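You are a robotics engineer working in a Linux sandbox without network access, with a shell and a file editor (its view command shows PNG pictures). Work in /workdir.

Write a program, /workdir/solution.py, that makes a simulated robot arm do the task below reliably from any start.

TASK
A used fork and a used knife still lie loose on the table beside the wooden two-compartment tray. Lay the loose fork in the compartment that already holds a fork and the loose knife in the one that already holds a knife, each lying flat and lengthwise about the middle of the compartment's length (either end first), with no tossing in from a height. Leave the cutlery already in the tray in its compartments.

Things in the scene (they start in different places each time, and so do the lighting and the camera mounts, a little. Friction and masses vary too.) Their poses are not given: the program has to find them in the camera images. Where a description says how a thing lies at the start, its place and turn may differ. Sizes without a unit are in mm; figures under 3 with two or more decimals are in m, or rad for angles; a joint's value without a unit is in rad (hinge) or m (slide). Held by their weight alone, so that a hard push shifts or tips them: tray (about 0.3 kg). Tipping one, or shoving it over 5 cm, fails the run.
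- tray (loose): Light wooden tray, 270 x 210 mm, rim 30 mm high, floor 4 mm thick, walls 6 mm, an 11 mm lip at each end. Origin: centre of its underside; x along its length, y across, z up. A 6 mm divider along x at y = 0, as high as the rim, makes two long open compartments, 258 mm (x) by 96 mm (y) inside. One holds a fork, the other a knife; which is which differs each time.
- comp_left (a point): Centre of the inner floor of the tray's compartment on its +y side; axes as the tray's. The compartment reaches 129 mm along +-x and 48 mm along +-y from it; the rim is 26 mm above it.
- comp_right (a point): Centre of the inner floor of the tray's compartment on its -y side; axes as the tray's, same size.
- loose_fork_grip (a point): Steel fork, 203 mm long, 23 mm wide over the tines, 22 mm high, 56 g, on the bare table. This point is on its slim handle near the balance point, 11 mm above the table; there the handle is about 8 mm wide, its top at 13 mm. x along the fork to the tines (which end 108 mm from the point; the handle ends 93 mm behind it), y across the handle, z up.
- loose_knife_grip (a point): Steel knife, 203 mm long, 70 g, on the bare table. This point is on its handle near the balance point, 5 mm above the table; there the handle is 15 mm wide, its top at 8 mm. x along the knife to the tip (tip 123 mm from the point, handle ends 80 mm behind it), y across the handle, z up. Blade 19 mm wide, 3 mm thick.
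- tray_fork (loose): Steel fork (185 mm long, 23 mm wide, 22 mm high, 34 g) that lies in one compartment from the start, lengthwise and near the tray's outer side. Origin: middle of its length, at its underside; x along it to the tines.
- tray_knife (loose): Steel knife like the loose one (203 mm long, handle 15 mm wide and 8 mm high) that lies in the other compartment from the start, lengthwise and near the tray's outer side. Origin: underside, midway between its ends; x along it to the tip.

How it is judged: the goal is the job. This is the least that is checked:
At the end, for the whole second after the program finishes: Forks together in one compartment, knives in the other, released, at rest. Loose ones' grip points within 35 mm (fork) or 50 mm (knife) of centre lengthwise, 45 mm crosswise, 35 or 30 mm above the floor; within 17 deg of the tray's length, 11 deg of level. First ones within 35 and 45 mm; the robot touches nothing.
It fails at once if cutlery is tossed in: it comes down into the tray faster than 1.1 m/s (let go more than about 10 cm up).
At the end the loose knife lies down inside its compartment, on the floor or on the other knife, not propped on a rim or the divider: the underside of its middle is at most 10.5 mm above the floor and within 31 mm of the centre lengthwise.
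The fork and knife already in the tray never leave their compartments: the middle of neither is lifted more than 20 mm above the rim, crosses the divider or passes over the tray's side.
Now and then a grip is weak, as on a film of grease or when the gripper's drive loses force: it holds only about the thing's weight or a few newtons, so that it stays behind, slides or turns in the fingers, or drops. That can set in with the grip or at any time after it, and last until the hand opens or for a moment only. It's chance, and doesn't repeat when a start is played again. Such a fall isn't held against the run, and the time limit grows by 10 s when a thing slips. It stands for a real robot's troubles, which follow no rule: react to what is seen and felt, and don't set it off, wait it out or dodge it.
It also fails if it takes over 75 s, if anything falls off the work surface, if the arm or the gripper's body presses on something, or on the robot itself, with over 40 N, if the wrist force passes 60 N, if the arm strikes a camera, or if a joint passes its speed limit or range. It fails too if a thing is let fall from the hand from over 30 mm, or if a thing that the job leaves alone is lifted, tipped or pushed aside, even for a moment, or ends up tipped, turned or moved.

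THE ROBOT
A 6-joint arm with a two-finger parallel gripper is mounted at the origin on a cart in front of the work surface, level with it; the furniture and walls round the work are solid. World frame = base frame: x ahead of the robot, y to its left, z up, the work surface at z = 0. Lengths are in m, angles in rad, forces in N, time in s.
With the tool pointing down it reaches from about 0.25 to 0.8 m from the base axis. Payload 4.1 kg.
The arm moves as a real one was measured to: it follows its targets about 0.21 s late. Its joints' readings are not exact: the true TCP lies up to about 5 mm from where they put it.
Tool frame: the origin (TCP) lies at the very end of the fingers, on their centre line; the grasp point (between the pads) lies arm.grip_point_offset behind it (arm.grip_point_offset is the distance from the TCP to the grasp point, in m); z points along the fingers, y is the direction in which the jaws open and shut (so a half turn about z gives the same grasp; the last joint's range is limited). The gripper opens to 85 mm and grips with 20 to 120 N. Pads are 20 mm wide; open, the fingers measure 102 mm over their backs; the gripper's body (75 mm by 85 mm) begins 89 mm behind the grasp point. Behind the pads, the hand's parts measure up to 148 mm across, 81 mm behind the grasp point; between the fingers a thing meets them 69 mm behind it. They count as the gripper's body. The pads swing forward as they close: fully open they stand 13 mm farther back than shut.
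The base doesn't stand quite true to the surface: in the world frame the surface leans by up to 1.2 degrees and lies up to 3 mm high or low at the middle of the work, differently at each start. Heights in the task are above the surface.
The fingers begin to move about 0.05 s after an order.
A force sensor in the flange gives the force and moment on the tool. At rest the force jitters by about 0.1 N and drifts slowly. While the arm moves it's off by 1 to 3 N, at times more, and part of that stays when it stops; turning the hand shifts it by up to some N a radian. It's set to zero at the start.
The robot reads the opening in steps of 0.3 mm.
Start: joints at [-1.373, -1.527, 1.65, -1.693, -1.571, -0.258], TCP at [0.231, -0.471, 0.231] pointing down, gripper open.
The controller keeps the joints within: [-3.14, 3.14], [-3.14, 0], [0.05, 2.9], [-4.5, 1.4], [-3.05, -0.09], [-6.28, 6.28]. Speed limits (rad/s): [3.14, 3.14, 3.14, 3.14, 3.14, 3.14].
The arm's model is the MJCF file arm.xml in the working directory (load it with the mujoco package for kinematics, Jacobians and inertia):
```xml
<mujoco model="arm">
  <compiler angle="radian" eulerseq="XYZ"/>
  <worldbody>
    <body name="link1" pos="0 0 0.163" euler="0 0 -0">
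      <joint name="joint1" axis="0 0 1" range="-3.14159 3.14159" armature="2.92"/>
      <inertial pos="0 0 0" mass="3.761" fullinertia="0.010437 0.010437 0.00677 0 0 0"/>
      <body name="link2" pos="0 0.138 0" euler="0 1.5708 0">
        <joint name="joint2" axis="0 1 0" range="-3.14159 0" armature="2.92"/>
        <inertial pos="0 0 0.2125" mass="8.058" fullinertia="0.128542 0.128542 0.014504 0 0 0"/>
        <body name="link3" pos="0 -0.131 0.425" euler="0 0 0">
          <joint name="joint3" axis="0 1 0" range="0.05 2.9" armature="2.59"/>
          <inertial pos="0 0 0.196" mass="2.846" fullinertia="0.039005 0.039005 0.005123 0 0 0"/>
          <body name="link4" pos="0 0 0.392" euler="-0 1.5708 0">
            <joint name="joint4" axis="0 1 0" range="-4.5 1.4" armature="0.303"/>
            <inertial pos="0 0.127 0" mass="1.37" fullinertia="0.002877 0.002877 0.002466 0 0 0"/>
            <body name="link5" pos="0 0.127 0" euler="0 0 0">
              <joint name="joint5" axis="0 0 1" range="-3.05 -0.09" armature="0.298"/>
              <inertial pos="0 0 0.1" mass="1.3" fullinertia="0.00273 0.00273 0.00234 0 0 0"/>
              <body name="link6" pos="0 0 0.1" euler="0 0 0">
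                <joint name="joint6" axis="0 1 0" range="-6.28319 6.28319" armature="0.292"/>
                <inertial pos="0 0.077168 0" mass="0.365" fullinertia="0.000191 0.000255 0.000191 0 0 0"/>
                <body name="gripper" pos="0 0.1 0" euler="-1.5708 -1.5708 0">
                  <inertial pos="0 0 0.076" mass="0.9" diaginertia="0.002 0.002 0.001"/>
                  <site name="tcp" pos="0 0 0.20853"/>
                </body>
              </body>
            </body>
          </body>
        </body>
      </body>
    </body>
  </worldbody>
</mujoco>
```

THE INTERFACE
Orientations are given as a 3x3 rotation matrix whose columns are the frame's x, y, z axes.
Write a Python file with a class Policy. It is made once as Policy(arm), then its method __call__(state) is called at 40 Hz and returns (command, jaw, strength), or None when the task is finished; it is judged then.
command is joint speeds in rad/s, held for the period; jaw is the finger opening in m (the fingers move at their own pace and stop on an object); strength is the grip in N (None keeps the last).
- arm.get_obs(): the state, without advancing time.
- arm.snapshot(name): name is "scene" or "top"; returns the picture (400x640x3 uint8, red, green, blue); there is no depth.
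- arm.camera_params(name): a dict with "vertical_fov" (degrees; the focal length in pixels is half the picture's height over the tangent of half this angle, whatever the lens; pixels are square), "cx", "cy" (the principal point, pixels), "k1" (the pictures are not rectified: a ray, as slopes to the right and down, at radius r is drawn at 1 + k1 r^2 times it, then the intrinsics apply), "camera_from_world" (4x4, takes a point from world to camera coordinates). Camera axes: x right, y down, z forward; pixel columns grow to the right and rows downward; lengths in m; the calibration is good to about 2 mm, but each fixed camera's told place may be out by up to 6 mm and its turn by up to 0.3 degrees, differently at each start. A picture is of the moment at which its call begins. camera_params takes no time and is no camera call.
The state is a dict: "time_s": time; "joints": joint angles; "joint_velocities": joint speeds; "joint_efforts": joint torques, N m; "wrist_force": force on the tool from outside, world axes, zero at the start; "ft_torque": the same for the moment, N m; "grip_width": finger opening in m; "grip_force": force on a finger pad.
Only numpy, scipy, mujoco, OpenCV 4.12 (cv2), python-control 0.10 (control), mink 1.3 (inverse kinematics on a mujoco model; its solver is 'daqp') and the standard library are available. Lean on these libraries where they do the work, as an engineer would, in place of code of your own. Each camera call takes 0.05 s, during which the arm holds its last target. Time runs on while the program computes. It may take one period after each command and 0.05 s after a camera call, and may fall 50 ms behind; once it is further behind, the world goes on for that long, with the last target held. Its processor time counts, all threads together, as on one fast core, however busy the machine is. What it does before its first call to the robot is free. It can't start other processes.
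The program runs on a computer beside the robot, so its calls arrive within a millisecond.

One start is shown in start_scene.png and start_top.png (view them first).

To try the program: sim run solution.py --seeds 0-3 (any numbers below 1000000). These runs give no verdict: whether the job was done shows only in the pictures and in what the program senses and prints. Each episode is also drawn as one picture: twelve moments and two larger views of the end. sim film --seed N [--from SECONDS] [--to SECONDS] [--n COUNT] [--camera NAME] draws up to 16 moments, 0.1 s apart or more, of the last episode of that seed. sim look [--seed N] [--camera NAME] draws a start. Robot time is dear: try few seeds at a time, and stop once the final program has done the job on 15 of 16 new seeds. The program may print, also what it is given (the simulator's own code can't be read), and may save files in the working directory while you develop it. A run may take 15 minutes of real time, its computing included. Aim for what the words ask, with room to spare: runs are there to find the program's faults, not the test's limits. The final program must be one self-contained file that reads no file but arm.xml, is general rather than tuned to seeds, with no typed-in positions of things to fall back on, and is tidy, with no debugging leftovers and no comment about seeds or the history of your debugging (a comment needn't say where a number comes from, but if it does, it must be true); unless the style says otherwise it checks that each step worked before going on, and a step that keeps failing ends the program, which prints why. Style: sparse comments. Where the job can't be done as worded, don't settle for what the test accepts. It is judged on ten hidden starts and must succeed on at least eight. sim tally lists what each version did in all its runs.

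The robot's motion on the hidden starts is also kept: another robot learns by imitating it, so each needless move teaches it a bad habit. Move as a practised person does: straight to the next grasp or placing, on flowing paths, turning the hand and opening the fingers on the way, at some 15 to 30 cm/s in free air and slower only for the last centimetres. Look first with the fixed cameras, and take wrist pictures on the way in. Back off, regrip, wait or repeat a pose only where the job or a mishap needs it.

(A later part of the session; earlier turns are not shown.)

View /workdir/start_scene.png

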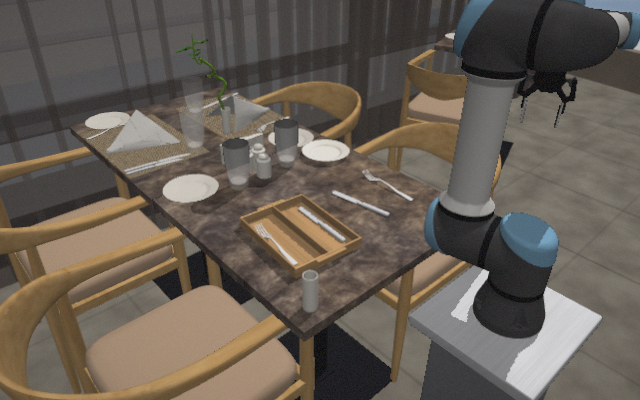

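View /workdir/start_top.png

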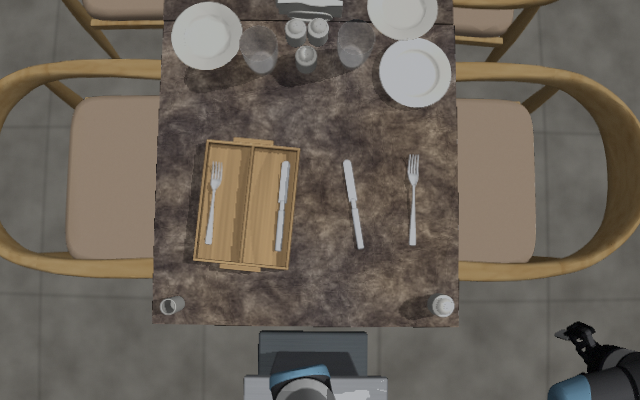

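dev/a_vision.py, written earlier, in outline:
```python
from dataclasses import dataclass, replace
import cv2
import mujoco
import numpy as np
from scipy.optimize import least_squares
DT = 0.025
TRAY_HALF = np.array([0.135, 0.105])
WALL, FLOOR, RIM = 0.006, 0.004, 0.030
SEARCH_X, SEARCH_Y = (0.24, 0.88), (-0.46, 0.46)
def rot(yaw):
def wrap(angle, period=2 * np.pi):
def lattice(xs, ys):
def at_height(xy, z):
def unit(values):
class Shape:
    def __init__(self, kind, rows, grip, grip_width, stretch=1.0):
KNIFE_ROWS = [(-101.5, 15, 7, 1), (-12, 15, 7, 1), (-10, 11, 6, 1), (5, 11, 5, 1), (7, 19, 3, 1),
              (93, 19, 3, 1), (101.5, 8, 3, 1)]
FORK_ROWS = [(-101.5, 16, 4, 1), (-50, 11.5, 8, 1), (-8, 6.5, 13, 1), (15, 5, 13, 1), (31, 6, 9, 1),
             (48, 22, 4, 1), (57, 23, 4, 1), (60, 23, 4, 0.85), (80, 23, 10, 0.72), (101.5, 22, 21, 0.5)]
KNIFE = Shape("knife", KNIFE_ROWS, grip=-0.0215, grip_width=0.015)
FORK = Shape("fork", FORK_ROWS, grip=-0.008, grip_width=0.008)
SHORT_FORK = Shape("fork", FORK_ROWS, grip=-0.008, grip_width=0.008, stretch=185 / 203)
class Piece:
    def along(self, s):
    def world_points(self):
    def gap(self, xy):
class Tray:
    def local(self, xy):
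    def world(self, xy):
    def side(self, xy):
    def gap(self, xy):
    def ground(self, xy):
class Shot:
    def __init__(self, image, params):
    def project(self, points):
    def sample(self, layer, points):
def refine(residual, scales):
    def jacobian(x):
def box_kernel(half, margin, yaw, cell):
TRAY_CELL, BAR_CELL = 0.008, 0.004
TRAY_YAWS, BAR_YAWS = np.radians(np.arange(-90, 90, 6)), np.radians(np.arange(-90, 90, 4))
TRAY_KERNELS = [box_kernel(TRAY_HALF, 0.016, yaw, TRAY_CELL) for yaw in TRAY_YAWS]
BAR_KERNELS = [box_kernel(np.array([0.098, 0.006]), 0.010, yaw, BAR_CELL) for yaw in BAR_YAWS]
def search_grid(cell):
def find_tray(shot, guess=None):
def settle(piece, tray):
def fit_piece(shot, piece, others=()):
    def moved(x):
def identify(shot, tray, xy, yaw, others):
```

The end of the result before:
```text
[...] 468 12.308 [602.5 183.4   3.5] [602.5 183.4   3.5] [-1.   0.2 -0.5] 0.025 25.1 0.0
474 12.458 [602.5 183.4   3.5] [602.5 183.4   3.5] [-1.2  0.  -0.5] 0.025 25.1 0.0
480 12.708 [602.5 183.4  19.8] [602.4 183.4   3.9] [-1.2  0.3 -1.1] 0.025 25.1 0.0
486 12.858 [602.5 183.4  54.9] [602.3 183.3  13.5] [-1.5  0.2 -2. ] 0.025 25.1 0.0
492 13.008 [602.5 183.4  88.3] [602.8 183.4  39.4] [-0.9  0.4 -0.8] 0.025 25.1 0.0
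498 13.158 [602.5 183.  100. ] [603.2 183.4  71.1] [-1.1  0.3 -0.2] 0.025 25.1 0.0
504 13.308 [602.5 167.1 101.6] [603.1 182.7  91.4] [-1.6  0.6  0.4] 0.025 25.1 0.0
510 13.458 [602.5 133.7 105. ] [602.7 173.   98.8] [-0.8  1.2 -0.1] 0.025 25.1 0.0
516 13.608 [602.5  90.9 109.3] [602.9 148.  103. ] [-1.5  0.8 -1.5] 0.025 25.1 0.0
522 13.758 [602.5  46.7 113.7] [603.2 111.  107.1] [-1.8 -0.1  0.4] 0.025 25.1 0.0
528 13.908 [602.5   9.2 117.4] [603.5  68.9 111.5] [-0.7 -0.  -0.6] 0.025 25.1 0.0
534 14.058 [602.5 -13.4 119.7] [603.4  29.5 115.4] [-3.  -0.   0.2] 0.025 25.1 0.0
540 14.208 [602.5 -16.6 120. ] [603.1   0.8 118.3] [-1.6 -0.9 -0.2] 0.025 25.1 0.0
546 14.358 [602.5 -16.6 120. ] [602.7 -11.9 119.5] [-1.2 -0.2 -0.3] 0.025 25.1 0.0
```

```bash
cd /workdir; cat > dev/id.py <<'E'
import pickle,glob,numpy as np,cv2
from scipy.optimize import least_squares
from scipy.signal import lsim
from a_vision import *
O=[]
for f in sorted(glob.glob('data/p_*')):
    L,P=pickle.load(open(f,'rb'))
    t=np.array([l[0]['time_s'] for l in L]);q=np.array([l[0]['joints'] for l in L]);c=np.array([l[3] for l in L])
    tt=[0];cc=[q[0]]
    for i in range(len(t)-1):
        tt+=[t[i+1]-.025+1e-6,t[i+1]];cc+=[cc[-1],c[i]]
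    cc=np.array(cc);T=np.arange(0,t[-1],.005)
    for j in range(6):
        def r(x):
            u=np.interp(T-x[0],tt,cc[:,j]-q[0,j]);y=lsim(([1],[x[2]**2,x[1],1]),u,T)[1]
            return np.interp(t,T,y)+q[0,j]-q[:,j]
        x=least_squares(r,[.03,.18,.08]);print(j,x.x.round(4),np.abs(x.fun).max().round(5))
    O.append(np.vstack([np.hstack([cv2.resize(P[n][cam][0][90:310,150:450,::-1],None,fx=1.6,fy=1.6) for n in('closed','over','open','end')]) for cam in('top','scene')]))
cv2.imwrite('pics/r.png',np.vstack(O))
E
python dev/id.py
```

View /workdir/pics/r.png

```text
0 [0.0394 0.1635 0.0785] 0.00025
1 [0.0382 0.1646 0.0795] 0.00212
2 [0.0404 0.1626 0.0762] 0.00086
3 [0.0318 0.171  0.0828] 0.0014
4 [0.03 0.18 0.08] 0.0004
5 [0.0344 0.1685 0.0808] 0.00042
0 [0.0408 0.1621 0.0771] 0.00017
1 [0.0384 0.1646 0.0796] 0.00181
2 [0.0414 0.1618 0.0752] 0.00109
3 [0.0323 0.1705 0.0823] 0.00128
4 [0.461  0.5752 0.0682] 0.00017
5 [0.0345 0.1684 0.0807] 0.00028
```

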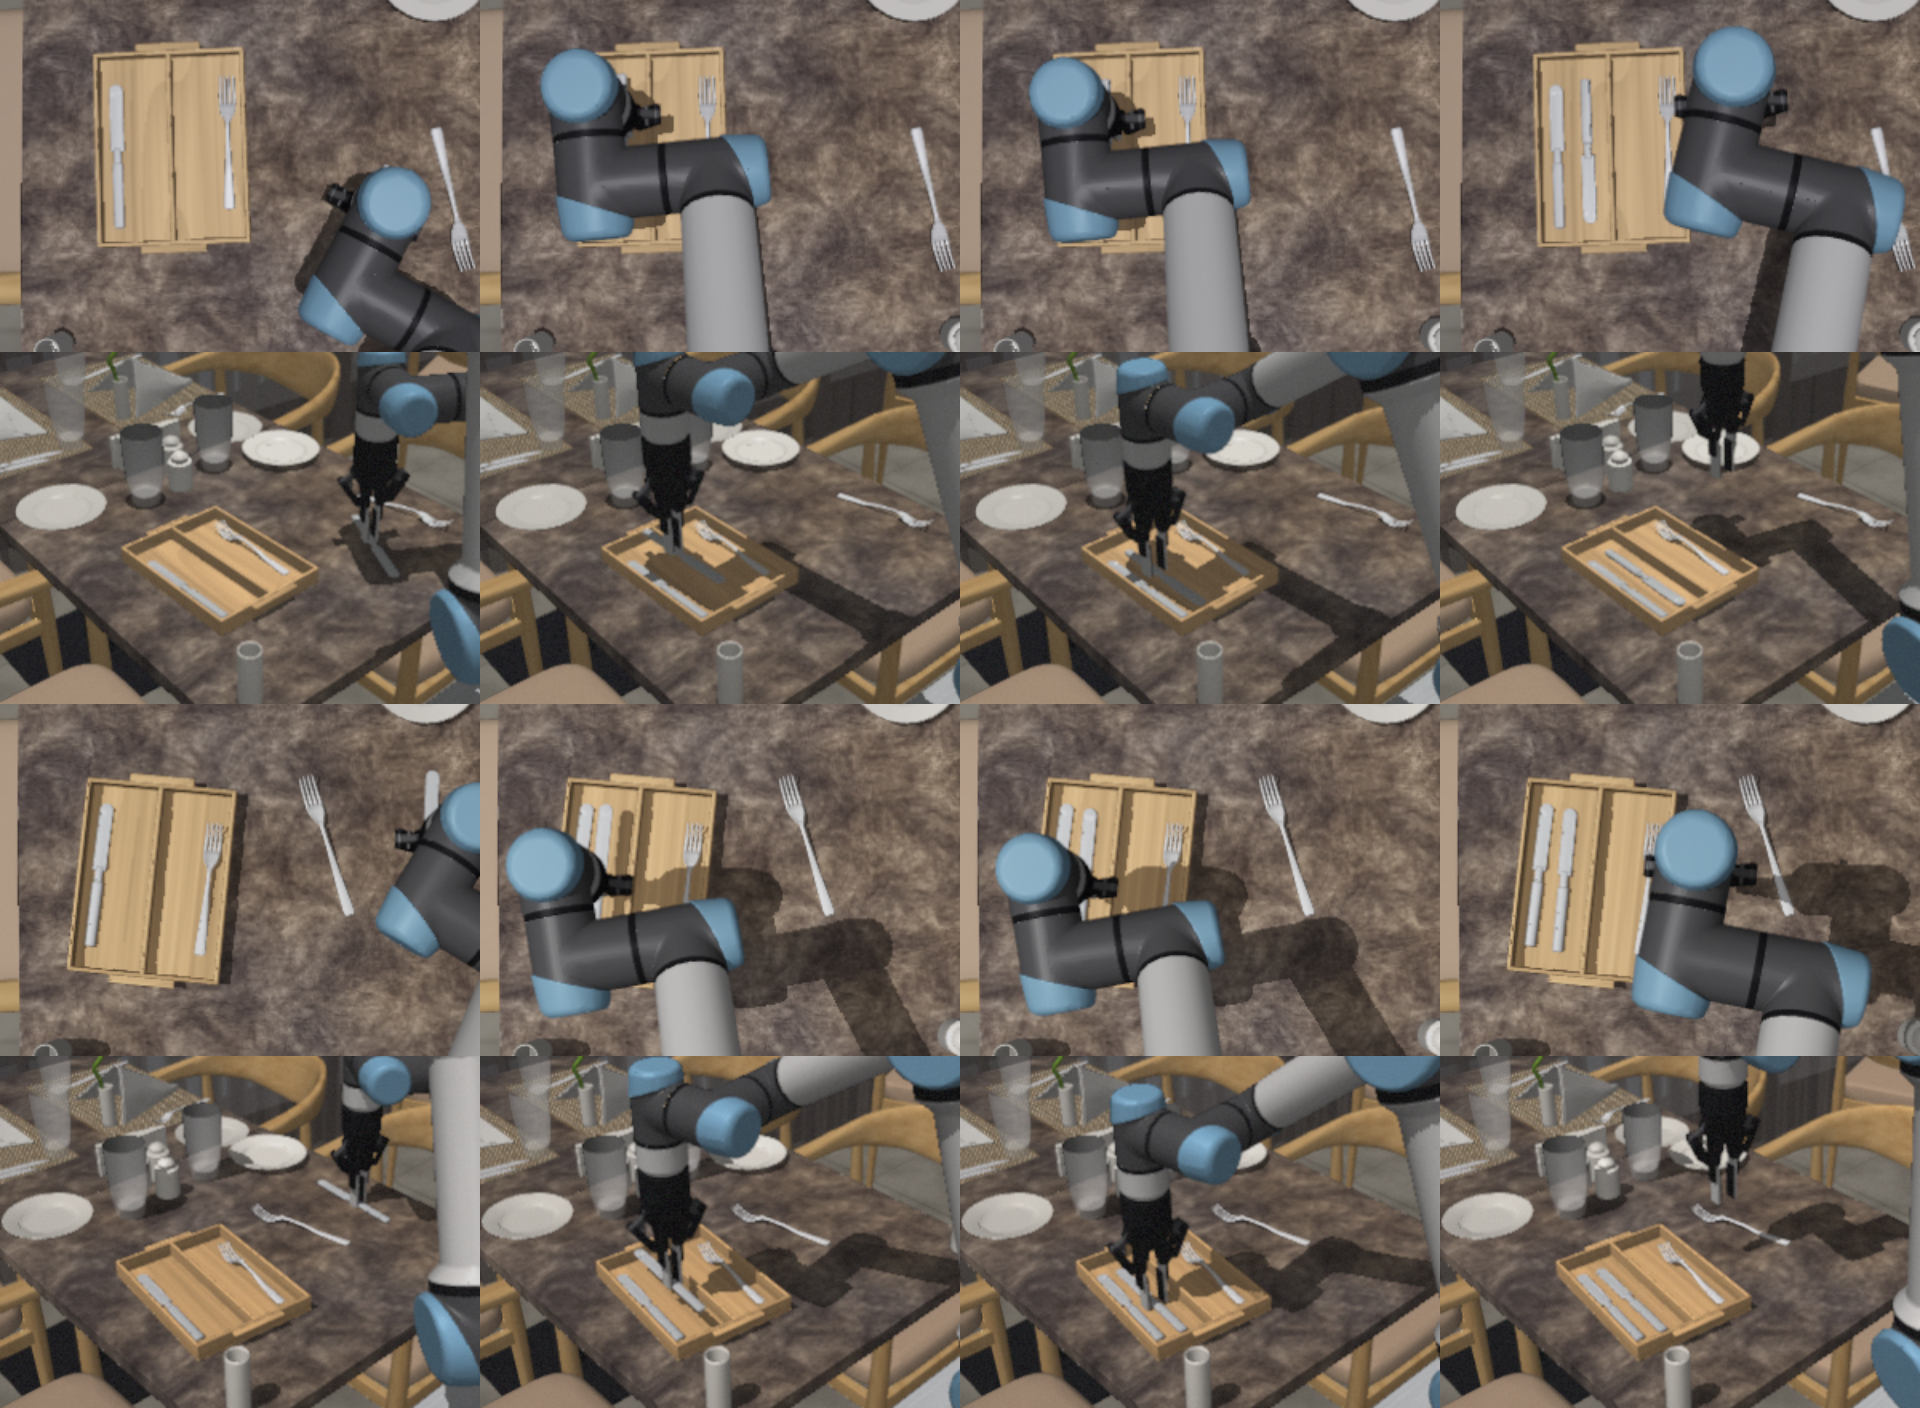

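```bash
cd /workdir; cat > dev/cap2.py <<'E'
import pickle,glob,numpy as np,cv2
from a_vision import *
np.set_printoptions(linewidth=200,precision=1,suppress=True)
O=[]
for f in sorted(glob.glob('data/p_*')):
    L,P=pickle.load(open(f,'rb'))
    s=Shot(*P['start']['top']);tr=find_tray(s);s=Shot(*P['end']['top']);tr2=find_tray(s,tr)
    print(tr,tr2)
    for p in find_pieces(s,tr):print(p.shape.kind,tr.local(p.xy)*1e3,round(p.score,2),np.degrees(wrap(p.yaw-tr.yaw,np.pi)).round(1))
    row=[]
    for n in('closed','over','open','end'):
        im=P[n]['top'][0].astype('f4');s=Shot(*P[n]['top']);p=P[n]['tcp'][0]
        blue=(im[...,2]-im[...,0])/(im.sum(2)+10)
        for h in(.345,.36):
            g=lattice(np.arange(-60,61)*.001,np.arange(-60,61)*.001)
            b=s.sample(blue,at_height(g+p[:2],p[2]+h));m=(b>.07).astype('u1')
            k,l,st,c=cv2.connectedComponentsWithStats(m);i=l[60,60]
            print(n,h,p*1e3,c[i][::-1]-60,np.sqrt(st[i,4]/np.pi).round(1),b[60,60].round(2))
        row.append(cv2.resize(np.clip(b*1000,0,255).astype('u1'),None,fx=3,fy=3))
    O.append(np.hstack(row))
cv2.imwrite('pics/r.png',np.vstack(O))
E
python dev/cap2.py
```

View /workdir/pics/r.png

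```text
Tray(xy=array([0.6, 0.1]), yaw=np.float64(0.02700017768984916)) Tray(xy=array([0.6, 0.1]), yaw=np.float64(0.025940204247790664))
knife [-7.4 76.9] 0.98 0.3
knife [-3.1 34.3] 0.97 0.3
fork [  4.7 -78.5] 0.74 -1.0
closed 0.345 [ 481.8 -119.3   -5.2] [-0.4 -0.4] 38.7 0.11
closed 0.36 [ 481.8 -119.3   -5.2] [-1.3  1.6] 38.2 0.11
over 0.345 [602.5 183.4  45.3] [-1.7 -0.5] 39.2 0.12
over 0.36 [602.5 183.4  45.3] [-4.4 -3.2] 38.6 0.12
open 0.345 [602.5 183.4   3.5] [-1.8 -0.8] 39.1 0.12
open 0.36 [602.5 183.4   3.5] [-4.5 -3.3] 38.5 0.12
end 0.345 [602.6 -14.2 119.8] [-0.7  0.1] 38.8 0.12
end 0.36 [602.6 -14.2 119.8] [-3.8  0.5] 38.2 0.12
Tray(xy=array([0.5, 0.2]), yaw=np.float64(-0.1236753473344476)) Tray(xy=array([0.5, 0.2]), yaw=np.float64(-0.12132303451219335))
knife [ 2.8 78.9] 0.97 -0.7
knife [-1.5 42.5] 0.97 0.8
fork [  71.7 -238.6] 0.92 23.0
closed 0.345 [ 572.6 -219.3   -4.7] [4.2 4.1] 38.7 0.12
closed 0.36 [ 572.6 -219.3   -4.7] [2.  7.3] 38.1 0.12
over 0.345 [532.  213.1  45.3] [2.4 3.4] 39.3 0.11
over 0.36 [532.  213.1  45.3] [0.7 0.1] 38.7 0.1
open 0.345 [532.1 213.1   6.1] [2.3 3.4] 39.2 0.11
open 0.36 [532.1 213.1   6.1] [0.8 0.1] 38.7 0.1
end 0.345 [532.2  15.5 119.8] [1.6 3.8] 38.5 0.12
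end 0.36 [532.2  15.5 119.8] [-0.2  3.4] 37.8 0.12
```

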